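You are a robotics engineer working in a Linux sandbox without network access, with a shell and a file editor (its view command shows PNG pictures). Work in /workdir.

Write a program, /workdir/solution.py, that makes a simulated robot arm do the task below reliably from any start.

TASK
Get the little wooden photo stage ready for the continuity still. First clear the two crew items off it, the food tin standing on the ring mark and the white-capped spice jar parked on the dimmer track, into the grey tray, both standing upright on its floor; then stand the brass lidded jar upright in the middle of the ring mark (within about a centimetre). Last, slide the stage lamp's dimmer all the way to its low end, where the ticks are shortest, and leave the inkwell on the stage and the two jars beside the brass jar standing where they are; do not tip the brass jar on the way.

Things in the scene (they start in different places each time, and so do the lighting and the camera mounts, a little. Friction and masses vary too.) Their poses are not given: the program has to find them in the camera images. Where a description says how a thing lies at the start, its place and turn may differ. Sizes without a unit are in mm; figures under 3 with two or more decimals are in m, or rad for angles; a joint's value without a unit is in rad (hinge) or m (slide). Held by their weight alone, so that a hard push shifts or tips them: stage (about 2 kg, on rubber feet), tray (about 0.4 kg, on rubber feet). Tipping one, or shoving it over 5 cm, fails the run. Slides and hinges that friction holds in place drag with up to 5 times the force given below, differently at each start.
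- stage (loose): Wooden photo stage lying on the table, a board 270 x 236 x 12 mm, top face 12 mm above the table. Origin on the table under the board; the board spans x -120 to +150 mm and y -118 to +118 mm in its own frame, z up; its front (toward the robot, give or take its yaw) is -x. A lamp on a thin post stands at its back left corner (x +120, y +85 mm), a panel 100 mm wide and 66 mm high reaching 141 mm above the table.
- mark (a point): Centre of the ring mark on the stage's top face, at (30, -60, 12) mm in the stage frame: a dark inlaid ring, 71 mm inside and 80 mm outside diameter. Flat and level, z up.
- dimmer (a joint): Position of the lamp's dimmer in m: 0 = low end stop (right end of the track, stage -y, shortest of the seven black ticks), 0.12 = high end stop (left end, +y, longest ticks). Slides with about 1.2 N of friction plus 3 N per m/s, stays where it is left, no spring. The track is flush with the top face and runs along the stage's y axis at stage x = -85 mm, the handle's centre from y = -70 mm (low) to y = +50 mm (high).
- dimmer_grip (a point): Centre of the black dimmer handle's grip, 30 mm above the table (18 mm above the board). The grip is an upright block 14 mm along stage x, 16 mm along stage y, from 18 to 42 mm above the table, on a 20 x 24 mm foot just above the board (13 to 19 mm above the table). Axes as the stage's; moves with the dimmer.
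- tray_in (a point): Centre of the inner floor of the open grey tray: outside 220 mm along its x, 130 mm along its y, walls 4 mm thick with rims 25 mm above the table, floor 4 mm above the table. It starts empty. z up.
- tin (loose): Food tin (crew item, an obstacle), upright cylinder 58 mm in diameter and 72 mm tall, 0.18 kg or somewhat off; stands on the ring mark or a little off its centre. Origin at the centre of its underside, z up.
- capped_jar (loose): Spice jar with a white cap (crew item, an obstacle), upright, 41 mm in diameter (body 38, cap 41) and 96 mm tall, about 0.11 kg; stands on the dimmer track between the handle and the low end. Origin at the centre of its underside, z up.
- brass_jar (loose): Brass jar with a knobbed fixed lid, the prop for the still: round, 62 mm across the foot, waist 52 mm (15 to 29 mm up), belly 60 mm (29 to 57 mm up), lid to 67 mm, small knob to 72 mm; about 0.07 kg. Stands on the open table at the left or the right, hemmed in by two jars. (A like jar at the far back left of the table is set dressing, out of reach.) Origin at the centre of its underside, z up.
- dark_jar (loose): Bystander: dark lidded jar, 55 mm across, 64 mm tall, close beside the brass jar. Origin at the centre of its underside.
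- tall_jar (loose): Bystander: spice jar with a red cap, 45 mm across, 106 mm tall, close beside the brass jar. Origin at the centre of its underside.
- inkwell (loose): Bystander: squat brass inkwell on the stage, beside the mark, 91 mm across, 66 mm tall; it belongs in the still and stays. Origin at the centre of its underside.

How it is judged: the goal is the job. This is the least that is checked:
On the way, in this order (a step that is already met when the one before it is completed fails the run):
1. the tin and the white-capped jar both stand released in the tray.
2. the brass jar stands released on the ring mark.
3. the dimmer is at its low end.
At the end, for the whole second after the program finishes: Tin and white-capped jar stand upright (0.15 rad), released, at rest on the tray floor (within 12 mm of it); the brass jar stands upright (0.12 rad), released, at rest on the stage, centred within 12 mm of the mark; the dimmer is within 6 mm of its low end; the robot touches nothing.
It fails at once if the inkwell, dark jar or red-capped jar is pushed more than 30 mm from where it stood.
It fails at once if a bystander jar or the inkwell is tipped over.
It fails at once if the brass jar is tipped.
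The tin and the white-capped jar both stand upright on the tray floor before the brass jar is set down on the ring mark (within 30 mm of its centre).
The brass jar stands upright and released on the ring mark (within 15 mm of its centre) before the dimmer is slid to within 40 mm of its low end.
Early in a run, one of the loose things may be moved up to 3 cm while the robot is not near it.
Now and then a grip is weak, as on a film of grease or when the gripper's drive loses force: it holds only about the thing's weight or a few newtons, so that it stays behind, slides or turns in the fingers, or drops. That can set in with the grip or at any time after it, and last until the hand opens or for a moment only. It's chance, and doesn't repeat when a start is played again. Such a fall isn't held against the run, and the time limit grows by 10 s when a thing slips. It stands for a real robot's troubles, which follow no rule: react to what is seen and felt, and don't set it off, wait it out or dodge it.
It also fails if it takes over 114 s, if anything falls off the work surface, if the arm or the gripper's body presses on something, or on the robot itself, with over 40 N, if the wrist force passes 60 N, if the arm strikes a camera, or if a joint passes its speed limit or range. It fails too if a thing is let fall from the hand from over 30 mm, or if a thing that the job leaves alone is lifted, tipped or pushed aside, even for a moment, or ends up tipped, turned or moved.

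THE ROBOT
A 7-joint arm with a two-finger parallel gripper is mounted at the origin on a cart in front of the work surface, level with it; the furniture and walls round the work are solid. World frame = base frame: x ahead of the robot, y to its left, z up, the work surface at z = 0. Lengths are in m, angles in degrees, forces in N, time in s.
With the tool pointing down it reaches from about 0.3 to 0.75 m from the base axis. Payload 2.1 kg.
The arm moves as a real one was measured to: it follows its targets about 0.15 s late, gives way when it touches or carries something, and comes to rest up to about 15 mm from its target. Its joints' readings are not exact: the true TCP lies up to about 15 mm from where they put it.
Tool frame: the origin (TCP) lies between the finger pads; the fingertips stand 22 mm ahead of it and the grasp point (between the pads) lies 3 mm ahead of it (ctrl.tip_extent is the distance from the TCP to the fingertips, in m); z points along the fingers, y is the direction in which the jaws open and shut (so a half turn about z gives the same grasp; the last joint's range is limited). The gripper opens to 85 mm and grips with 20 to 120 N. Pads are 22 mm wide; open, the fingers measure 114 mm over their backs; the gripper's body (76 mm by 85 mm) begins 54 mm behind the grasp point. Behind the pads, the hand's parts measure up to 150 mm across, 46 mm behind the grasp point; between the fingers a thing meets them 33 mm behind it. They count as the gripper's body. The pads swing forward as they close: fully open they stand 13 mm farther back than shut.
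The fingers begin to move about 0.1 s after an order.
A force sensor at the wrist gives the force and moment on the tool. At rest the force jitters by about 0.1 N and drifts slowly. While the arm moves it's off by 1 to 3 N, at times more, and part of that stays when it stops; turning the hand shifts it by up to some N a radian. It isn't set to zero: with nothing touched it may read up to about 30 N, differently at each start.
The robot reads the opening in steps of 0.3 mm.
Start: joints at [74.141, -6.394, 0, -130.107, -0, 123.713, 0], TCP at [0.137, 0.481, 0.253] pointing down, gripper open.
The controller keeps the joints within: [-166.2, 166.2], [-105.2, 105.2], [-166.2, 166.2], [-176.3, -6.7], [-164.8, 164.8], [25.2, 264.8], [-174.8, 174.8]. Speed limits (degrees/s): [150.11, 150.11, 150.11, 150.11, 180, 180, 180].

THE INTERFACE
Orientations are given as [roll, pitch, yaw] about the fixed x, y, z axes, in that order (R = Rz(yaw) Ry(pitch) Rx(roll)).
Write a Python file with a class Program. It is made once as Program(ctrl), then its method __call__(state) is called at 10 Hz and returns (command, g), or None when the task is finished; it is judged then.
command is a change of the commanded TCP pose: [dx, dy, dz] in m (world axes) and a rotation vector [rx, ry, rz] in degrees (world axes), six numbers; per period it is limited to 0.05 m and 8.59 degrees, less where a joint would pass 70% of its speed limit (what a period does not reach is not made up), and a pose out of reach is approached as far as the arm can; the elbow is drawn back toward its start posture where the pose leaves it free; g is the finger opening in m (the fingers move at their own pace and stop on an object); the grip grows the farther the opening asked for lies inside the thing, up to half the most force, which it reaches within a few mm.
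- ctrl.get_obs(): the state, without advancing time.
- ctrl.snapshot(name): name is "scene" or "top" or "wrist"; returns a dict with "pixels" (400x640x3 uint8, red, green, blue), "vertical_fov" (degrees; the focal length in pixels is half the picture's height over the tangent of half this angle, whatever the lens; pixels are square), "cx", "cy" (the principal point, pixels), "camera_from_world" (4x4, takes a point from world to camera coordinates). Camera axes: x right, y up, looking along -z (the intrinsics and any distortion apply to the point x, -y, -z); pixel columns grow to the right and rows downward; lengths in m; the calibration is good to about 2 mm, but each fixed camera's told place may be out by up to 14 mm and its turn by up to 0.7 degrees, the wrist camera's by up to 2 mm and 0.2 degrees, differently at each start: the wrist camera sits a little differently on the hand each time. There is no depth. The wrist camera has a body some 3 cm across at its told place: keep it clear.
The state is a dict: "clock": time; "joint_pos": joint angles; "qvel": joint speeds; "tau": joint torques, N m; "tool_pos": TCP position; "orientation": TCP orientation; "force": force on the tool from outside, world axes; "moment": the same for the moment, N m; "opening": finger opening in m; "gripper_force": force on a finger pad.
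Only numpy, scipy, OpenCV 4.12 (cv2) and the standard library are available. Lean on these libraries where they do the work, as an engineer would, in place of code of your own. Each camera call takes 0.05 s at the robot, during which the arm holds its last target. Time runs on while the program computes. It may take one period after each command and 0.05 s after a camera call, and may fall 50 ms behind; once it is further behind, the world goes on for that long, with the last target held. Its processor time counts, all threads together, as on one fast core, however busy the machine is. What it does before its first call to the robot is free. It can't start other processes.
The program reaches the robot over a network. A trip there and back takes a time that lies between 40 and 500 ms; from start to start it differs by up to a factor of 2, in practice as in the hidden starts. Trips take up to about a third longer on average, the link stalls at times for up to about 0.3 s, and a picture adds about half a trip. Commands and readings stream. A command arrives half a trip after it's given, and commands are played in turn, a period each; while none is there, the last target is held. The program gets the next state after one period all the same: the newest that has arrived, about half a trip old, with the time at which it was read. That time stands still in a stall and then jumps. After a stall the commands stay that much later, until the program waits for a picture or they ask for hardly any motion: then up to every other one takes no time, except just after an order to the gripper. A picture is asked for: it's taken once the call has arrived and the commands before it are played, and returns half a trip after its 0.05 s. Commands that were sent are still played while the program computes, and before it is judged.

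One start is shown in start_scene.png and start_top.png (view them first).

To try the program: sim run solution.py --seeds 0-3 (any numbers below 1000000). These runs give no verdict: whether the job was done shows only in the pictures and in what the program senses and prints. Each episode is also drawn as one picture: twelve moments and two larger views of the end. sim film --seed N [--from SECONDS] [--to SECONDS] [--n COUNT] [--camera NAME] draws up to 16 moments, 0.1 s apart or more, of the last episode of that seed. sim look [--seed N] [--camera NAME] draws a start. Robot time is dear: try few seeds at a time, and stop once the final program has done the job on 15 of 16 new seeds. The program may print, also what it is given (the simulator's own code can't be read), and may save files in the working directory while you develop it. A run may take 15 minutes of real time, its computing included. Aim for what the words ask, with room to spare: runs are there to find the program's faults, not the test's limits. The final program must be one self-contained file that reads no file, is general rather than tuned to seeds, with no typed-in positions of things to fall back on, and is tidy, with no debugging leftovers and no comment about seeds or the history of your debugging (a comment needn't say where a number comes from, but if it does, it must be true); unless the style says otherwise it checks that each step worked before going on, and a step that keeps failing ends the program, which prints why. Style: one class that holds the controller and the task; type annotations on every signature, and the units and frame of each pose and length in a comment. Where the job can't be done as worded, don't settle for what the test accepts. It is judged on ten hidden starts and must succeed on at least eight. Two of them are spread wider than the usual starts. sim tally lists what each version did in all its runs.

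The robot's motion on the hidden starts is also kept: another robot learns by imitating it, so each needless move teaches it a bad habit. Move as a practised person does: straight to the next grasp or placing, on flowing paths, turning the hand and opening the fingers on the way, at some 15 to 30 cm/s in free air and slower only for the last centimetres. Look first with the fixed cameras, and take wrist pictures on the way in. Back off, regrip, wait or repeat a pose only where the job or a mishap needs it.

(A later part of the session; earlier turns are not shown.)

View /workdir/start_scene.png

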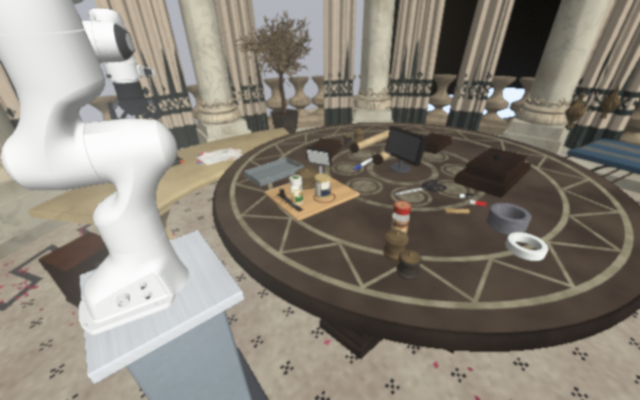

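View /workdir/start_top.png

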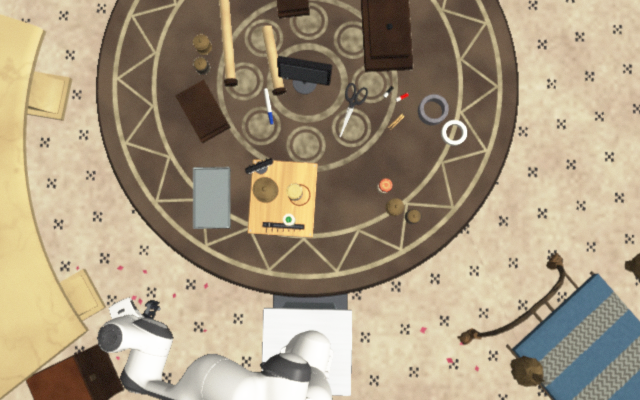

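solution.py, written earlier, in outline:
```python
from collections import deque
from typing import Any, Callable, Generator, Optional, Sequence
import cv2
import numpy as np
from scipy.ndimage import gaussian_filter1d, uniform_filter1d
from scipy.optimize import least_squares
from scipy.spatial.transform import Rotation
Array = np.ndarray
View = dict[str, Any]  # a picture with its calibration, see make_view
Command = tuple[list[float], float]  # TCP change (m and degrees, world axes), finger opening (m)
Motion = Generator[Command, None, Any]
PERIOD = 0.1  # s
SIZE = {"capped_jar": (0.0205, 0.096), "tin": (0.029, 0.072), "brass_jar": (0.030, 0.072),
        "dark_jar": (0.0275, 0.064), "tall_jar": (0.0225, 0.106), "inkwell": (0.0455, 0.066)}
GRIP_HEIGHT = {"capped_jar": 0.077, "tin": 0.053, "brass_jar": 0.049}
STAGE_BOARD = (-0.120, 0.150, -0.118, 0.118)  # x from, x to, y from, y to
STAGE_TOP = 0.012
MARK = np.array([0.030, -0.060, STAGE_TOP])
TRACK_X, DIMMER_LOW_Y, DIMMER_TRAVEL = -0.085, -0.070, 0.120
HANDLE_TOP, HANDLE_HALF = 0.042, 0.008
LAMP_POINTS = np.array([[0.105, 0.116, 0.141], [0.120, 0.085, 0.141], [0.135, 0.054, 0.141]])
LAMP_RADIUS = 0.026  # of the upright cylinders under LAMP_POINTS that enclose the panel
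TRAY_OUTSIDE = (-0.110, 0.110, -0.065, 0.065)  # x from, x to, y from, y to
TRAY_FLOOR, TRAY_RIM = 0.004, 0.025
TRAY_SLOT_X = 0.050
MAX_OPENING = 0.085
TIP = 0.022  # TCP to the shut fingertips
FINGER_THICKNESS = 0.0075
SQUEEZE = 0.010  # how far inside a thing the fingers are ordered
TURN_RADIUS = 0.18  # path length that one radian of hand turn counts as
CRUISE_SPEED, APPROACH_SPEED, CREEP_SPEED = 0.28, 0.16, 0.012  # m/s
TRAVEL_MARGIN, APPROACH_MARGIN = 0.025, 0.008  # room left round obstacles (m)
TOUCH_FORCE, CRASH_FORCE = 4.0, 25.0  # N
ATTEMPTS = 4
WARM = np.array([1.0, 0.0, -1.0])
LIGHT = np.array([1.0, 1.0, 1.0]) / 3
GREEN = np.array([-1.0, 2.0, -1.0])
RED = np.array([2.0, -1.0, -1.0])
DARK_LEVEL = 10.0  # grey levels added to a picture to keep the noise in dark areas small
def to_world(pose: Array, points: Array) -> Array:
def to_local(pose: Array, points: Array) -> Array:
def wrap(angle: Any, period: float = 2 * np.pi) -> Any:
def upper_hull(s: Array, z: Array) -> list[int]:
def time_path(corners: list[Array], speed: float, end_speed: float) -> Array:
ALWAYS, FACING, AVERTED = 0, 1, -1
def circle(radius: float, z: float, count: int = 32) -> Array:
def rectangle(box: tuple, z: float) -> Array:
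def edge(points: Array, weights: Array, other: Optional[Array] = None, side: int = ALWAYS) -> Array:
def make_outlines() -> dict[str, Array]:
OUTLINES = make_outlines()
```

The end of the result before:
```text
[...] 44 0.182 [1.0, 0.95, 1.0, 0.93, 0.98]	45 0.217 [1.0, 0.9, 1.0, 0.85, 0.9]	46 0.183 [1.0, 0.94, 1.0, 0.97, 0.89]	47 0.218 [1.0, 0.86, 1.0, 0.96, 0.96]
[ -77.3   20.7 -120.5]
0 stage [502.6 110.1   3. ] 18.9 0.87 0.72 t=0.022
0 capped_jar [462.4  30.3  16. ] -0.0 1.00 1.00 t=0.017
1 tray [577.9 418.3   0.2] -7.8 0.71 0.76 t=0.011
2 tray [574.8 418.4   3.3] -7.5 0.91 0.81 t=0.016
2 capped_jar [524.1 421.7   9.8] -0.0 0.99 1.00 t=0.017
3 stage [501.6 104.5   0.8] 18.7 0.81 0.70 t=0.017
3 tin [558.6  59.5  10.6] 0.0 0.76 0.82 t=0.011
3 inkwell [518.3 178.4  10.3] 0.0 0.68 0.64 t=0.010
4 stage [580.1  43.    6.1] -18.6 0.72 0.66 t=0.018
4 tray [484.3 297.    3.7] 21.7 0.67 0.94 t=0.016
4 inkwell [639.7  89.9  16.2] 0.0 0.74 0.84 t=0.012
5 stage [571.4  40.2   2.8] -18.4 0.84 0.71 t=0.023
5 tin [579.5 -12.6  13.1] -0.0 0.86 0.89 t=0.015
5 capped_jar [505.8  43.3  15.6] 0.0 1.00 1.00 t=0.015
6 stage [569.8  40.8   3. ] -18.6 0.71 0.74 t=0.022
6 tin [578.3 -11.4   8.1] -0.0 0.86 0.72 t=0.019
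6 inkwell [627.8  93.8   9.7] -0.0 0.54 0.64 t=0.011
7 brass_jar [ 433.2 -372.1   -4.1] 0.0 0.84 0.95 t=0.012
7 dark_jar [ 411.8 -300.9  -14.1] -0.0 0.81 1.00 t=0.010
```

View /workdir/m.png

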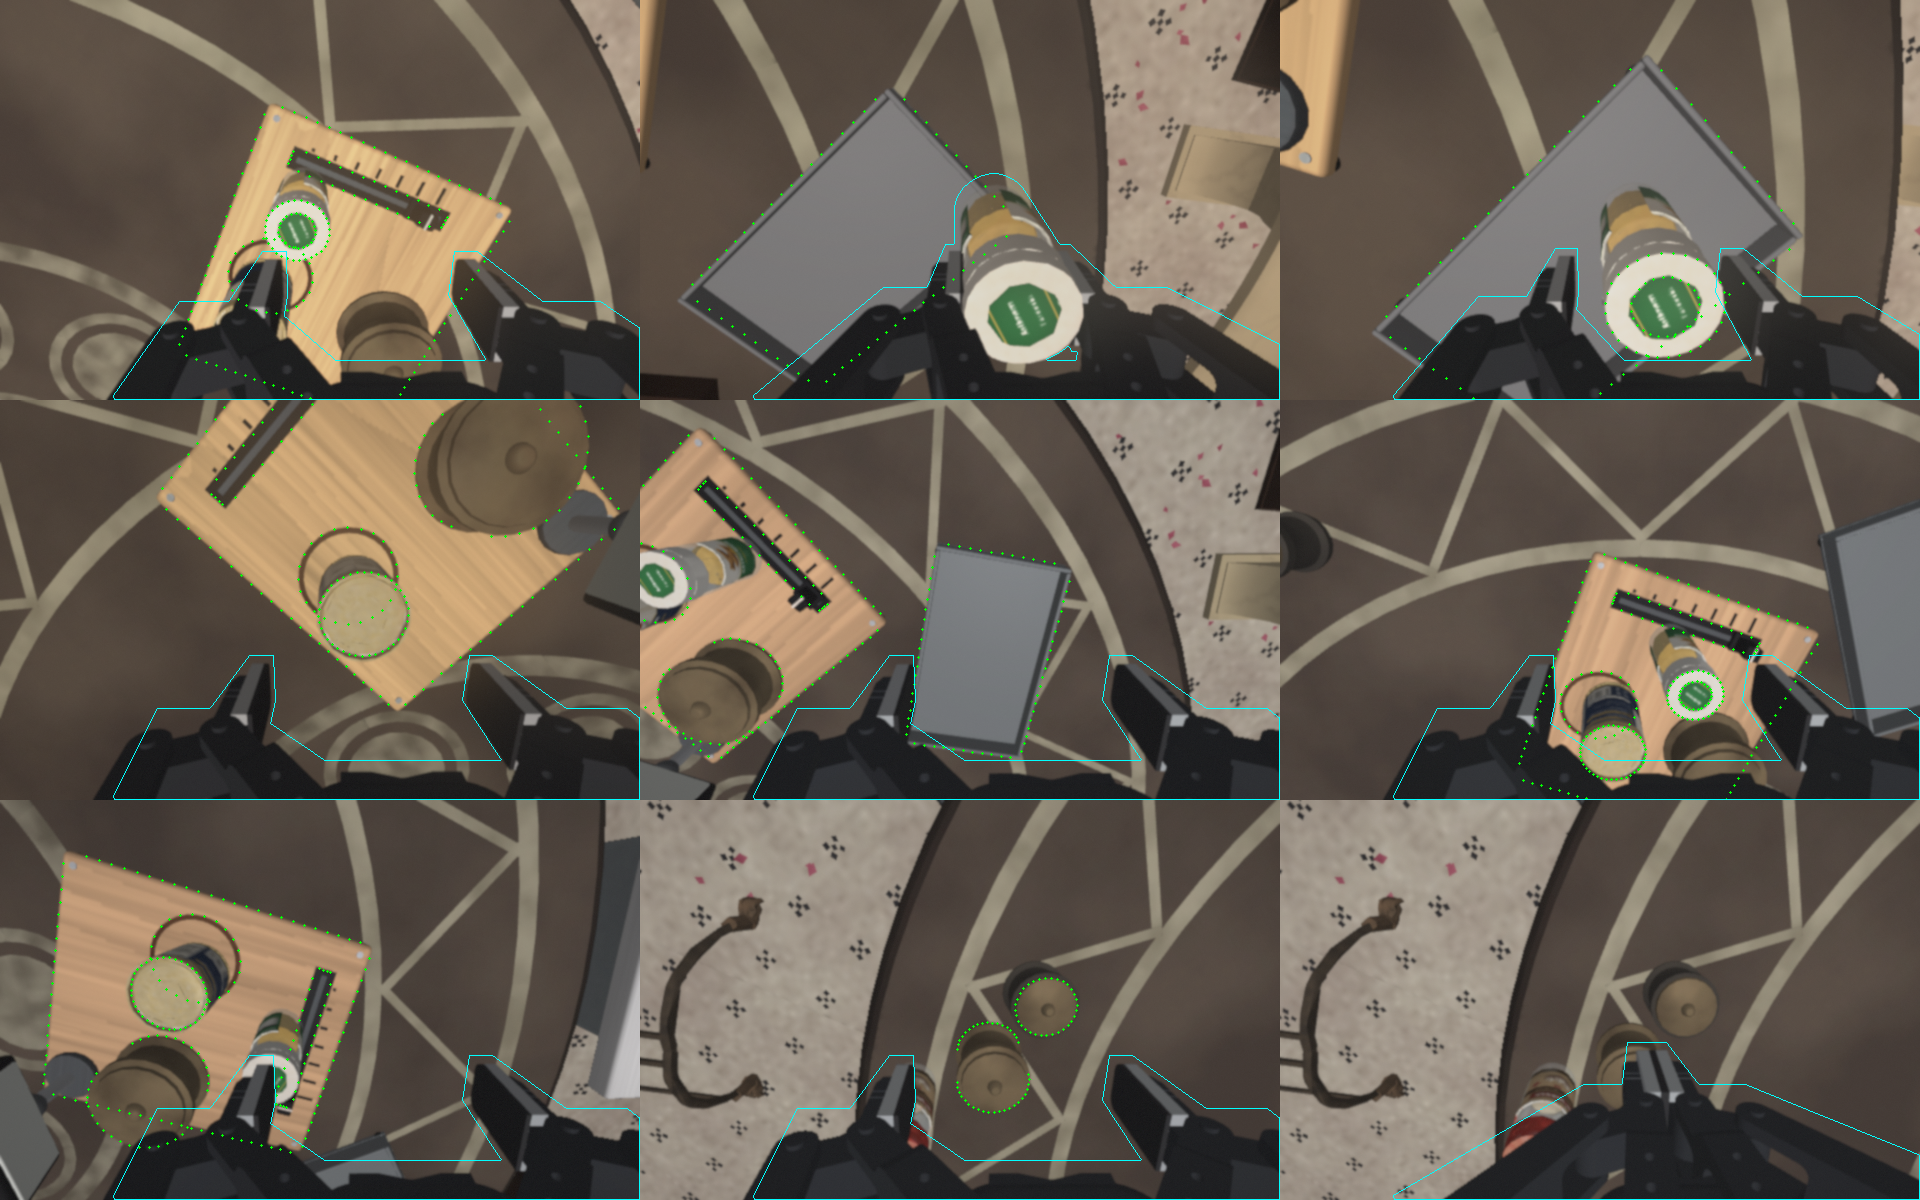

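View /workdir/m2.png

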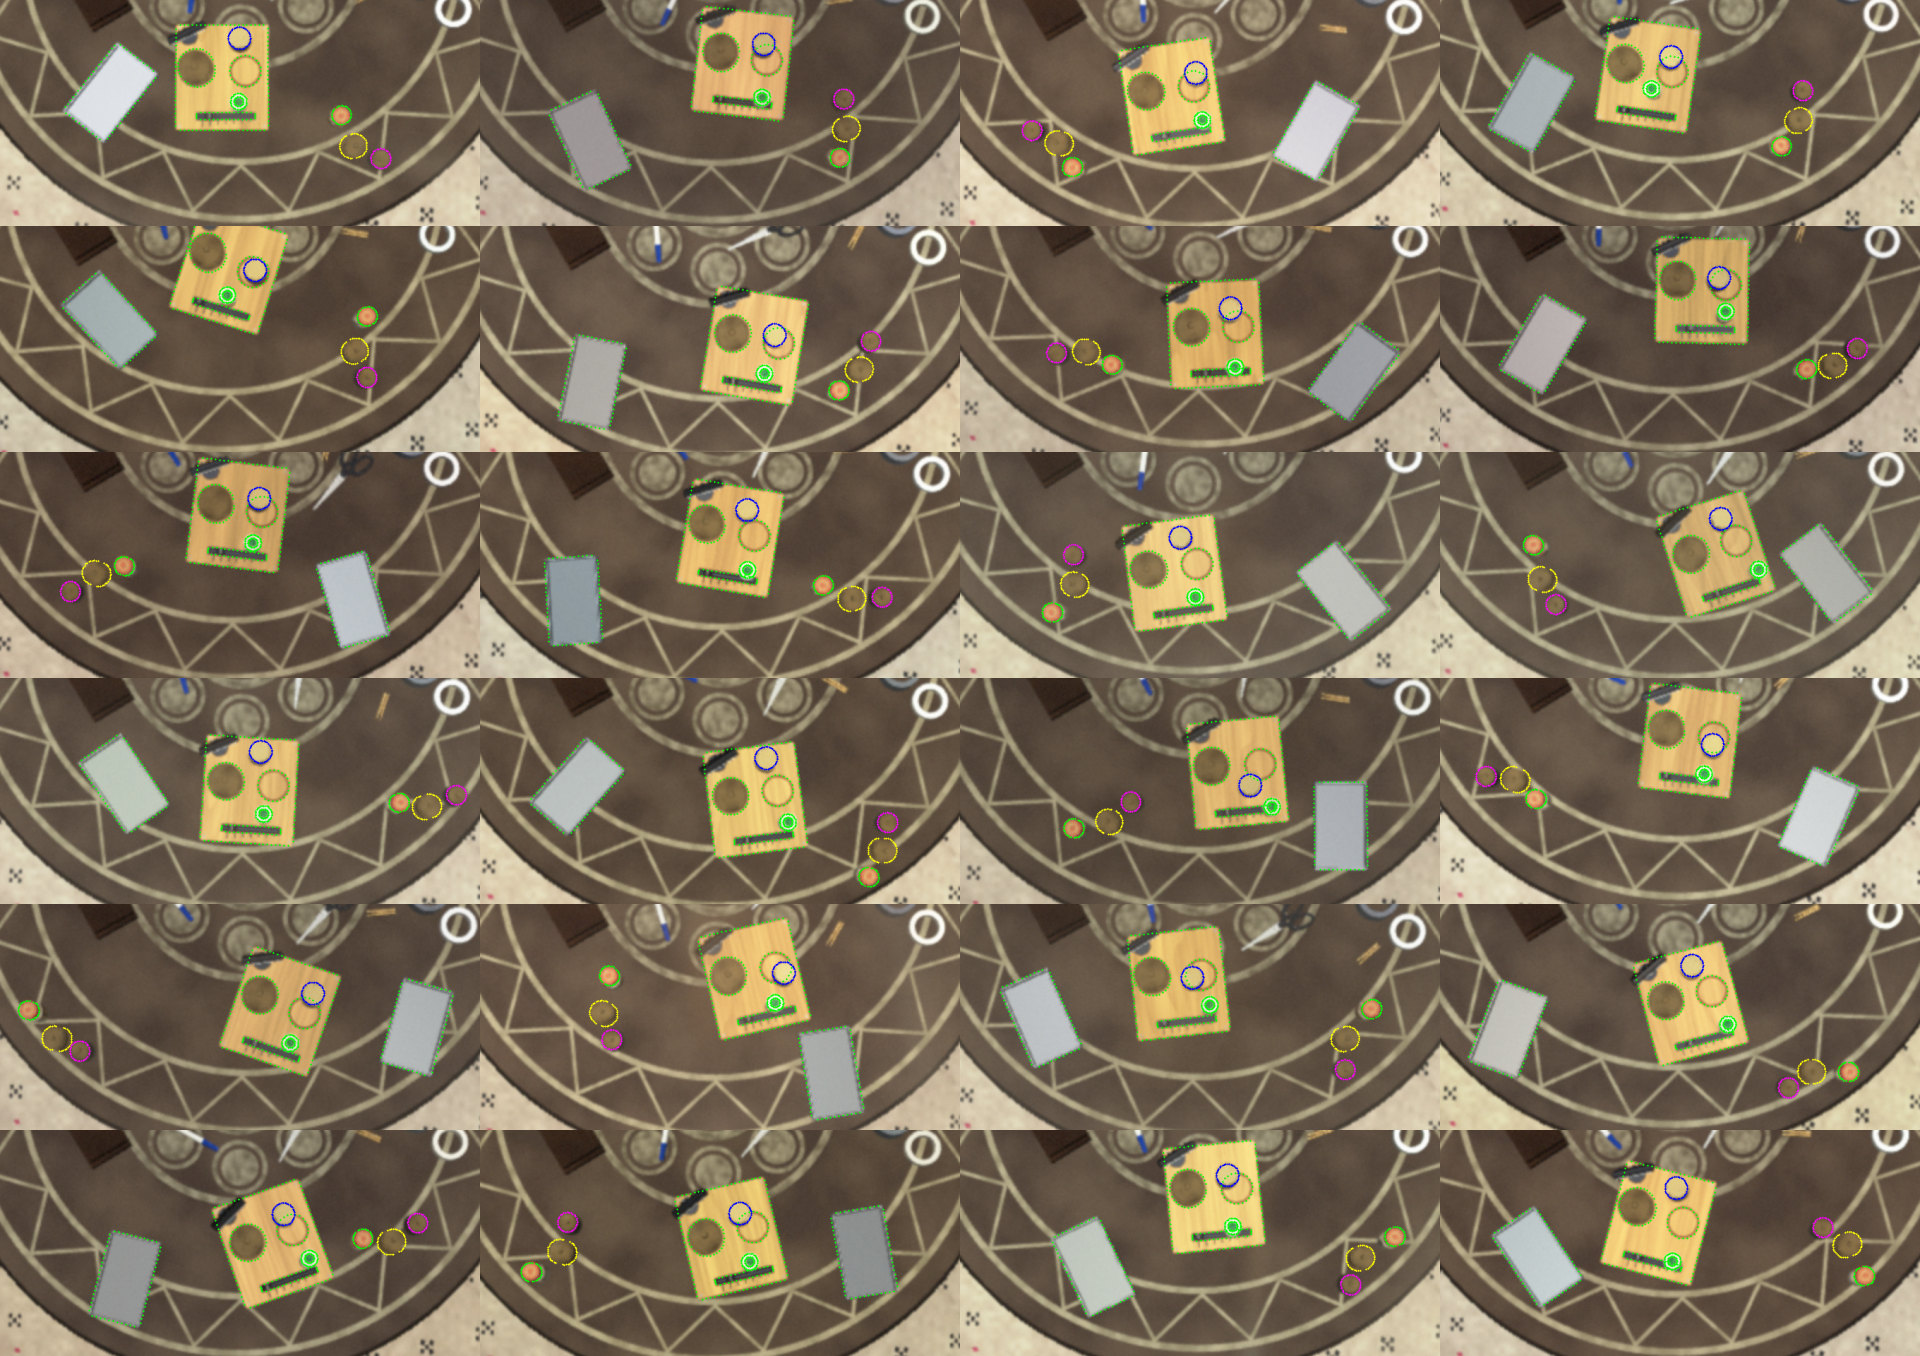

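```bash
cd /workdir; cat > t3.py <<'E'
import pickle,cv2,numpy as np,time
import solution as S
from scipy.ndimage import gaussian_filter1d
from scipy.optimize import least_squares
from scipy.spatial.transform import Rotation as R
np.set_printoptions(precision=2,suppress=True,linewidth=200)
L=pickle.load(open('data/run0.pkl','rb')); log,sn=pickle.load(open('data/probe0.pkl','rb'))
class C:
    def snapshot(s,n): return s.d
    def get_obs(s): return s.st
c=C();p=S.Program(c);p.tool_from_camera=L['mount']
w=[s for s in sn if s[0]=='wrist'][1:]
sets=[[(s[1],s[3],np.array([.572,.04,.003,-.324])) for s in w[:3]],[(L['shots'][i][1],L['shots'][i][2],np.array([.502,.107,.002,.33])) for i in(2,6)]]
O=S.OUTLINES['stage']; O=np.column_stack([O[:,:-1],np.zeros(len(O)),O[:,-1]])
for i,r in enumerate(O):
    if abs(r[8]+1/3/.6)<1e-6: O[i,-2]=1+[np.dot(r[3:6],n)>.9 for n in([1,0,0],[-1,0,0],[0,1,0],[0,-1,0])].index(True)
    elif r[-1]==1: O[i,-2]=6
    elif r[-1]==0: O[i,-2]=5
for st_ in sets:
  D=[]
  for d,st,q in st_:
    c.d=d;c.st=st;v=p.wrist_view();g,_=S.search(v,S.OUTLINES['stage'],q,.03);q,_=S.refine(v,S.OUTLINES['stage'],g,np.array([.02,.02,.008,.1]))
    part=S.shown_part(v,O,q);off=np.linspace(-.004,.004,81);lines=S.to_world(q,part[:,None,:3]+part[:,None,3:6]*off[:,None])
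    col=S.sample(v,'colour',lines);lv=np.einsum('nkc,nc->nk',col/col.mean(1,keepdims=True),part[:,6:9]);dr=-gaussian_filter1d(lv,5,1,1,mode='nearest');k=dr.argmax(1)
    ok=S.sample(v,'free',lines).all(1)&(dr.max(1)>.02)&(k>2)&(k<78)
    D.append((d,q,part[ok],S.project(v,lines[ok,k[ok]]).astype(float),v['focal']))
  def f(x,fix):
    out=[]
    for j,(d,q,part,uv,fo) in enumerate(D):
        n=(uv-[d['cx'],d['cy']])/fo; n=n*(1+x[0]*1e-2*(n**2).sum(1,keepdims=True)*fix)
        T=np.linalg.inv(d['camera_from_world']);ray=np.column_stack([n[:,0],-n[:,1],-np.ones(len(n))])@T[:3,:3].T@R.from_rotvec([x[7]*.01745,x[8]*.01745,0]).as_matrix().T
        qq=q+x[9+4*j:13+4*j]*1e-3;z=qq[2]+part[:,2]+(part[:,-2]==6)*x[6]*1e-3;h=S.to_local(qq,T[:3,3]+ray*((z-T[2,3])/ray[:,2])[:,None])
        out.append(((h-part[:,:3])*part[:,3:6]).sum(1)*1e3-np.r_[0,x[1:6],0][part[:,-2].astype(int)])
    return np.r_[np.concatenate(out),x*.01]
  for fix in(0,1):
    r=least_squares(f,np.zeros(9+4*len(D)),args=(fix,),loss='cauchy',f_scale=.4);print('k%,track(+x,-x,+y,-y),ring,facez,tilt',r.x[:9],'z',r.x[11::4]+[d[1][2]*1e3 for d in D],r.cost,np.median(abs(r.fun)))
E
python3 t3.py
```

```text
k%,track(+x,-x,+y,-y),ring,facez,tilt [ 0.    0.33  1.04  0.33  0.78 -0.18  0.46  0.84  0.66] z [1.79 1.92 2.05] 11.755838980319572 0.11163981361855912
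k%,track(+x,-x,+y,-y),ring,facez,tilt [ 1.77  0.3   0.99  1.24  0.95 -0.09  0.96  1.08  0.92] z [5.95 1.81 4.8 ] 9.402893385488454 0.12468032610670865
k%,track(+x,-x,+y,-y),ring,facez,tilt [  0.    -0.01   1.82   1.9    1.13  -0.03 -12.75   1.19   0.64] z [2.19 0.04] 3.00534093813158 0.09318865670043808
k%,track(+x,-x,+y,-y),ring,facez,tilt [ -0.3   -0.1    1.9    1.91   1.16   0.02 -13.55   1.28   0.64] z [ 2.28 -0.21] 2.982348992571987 0.08686301339740077
/workdir/t3.py:24: RuntimeWarning: invalid value encountered in divide
  col=S.sample(v,'colour',lines);lv=np.einsum('nkc,nc->nk',col/col.mean(1,keepdims=True),part[:,6:9]);dr=-gaussian_filter1d(lv,5,1,1,mode='nearest');k=dr.argmax(1)
```

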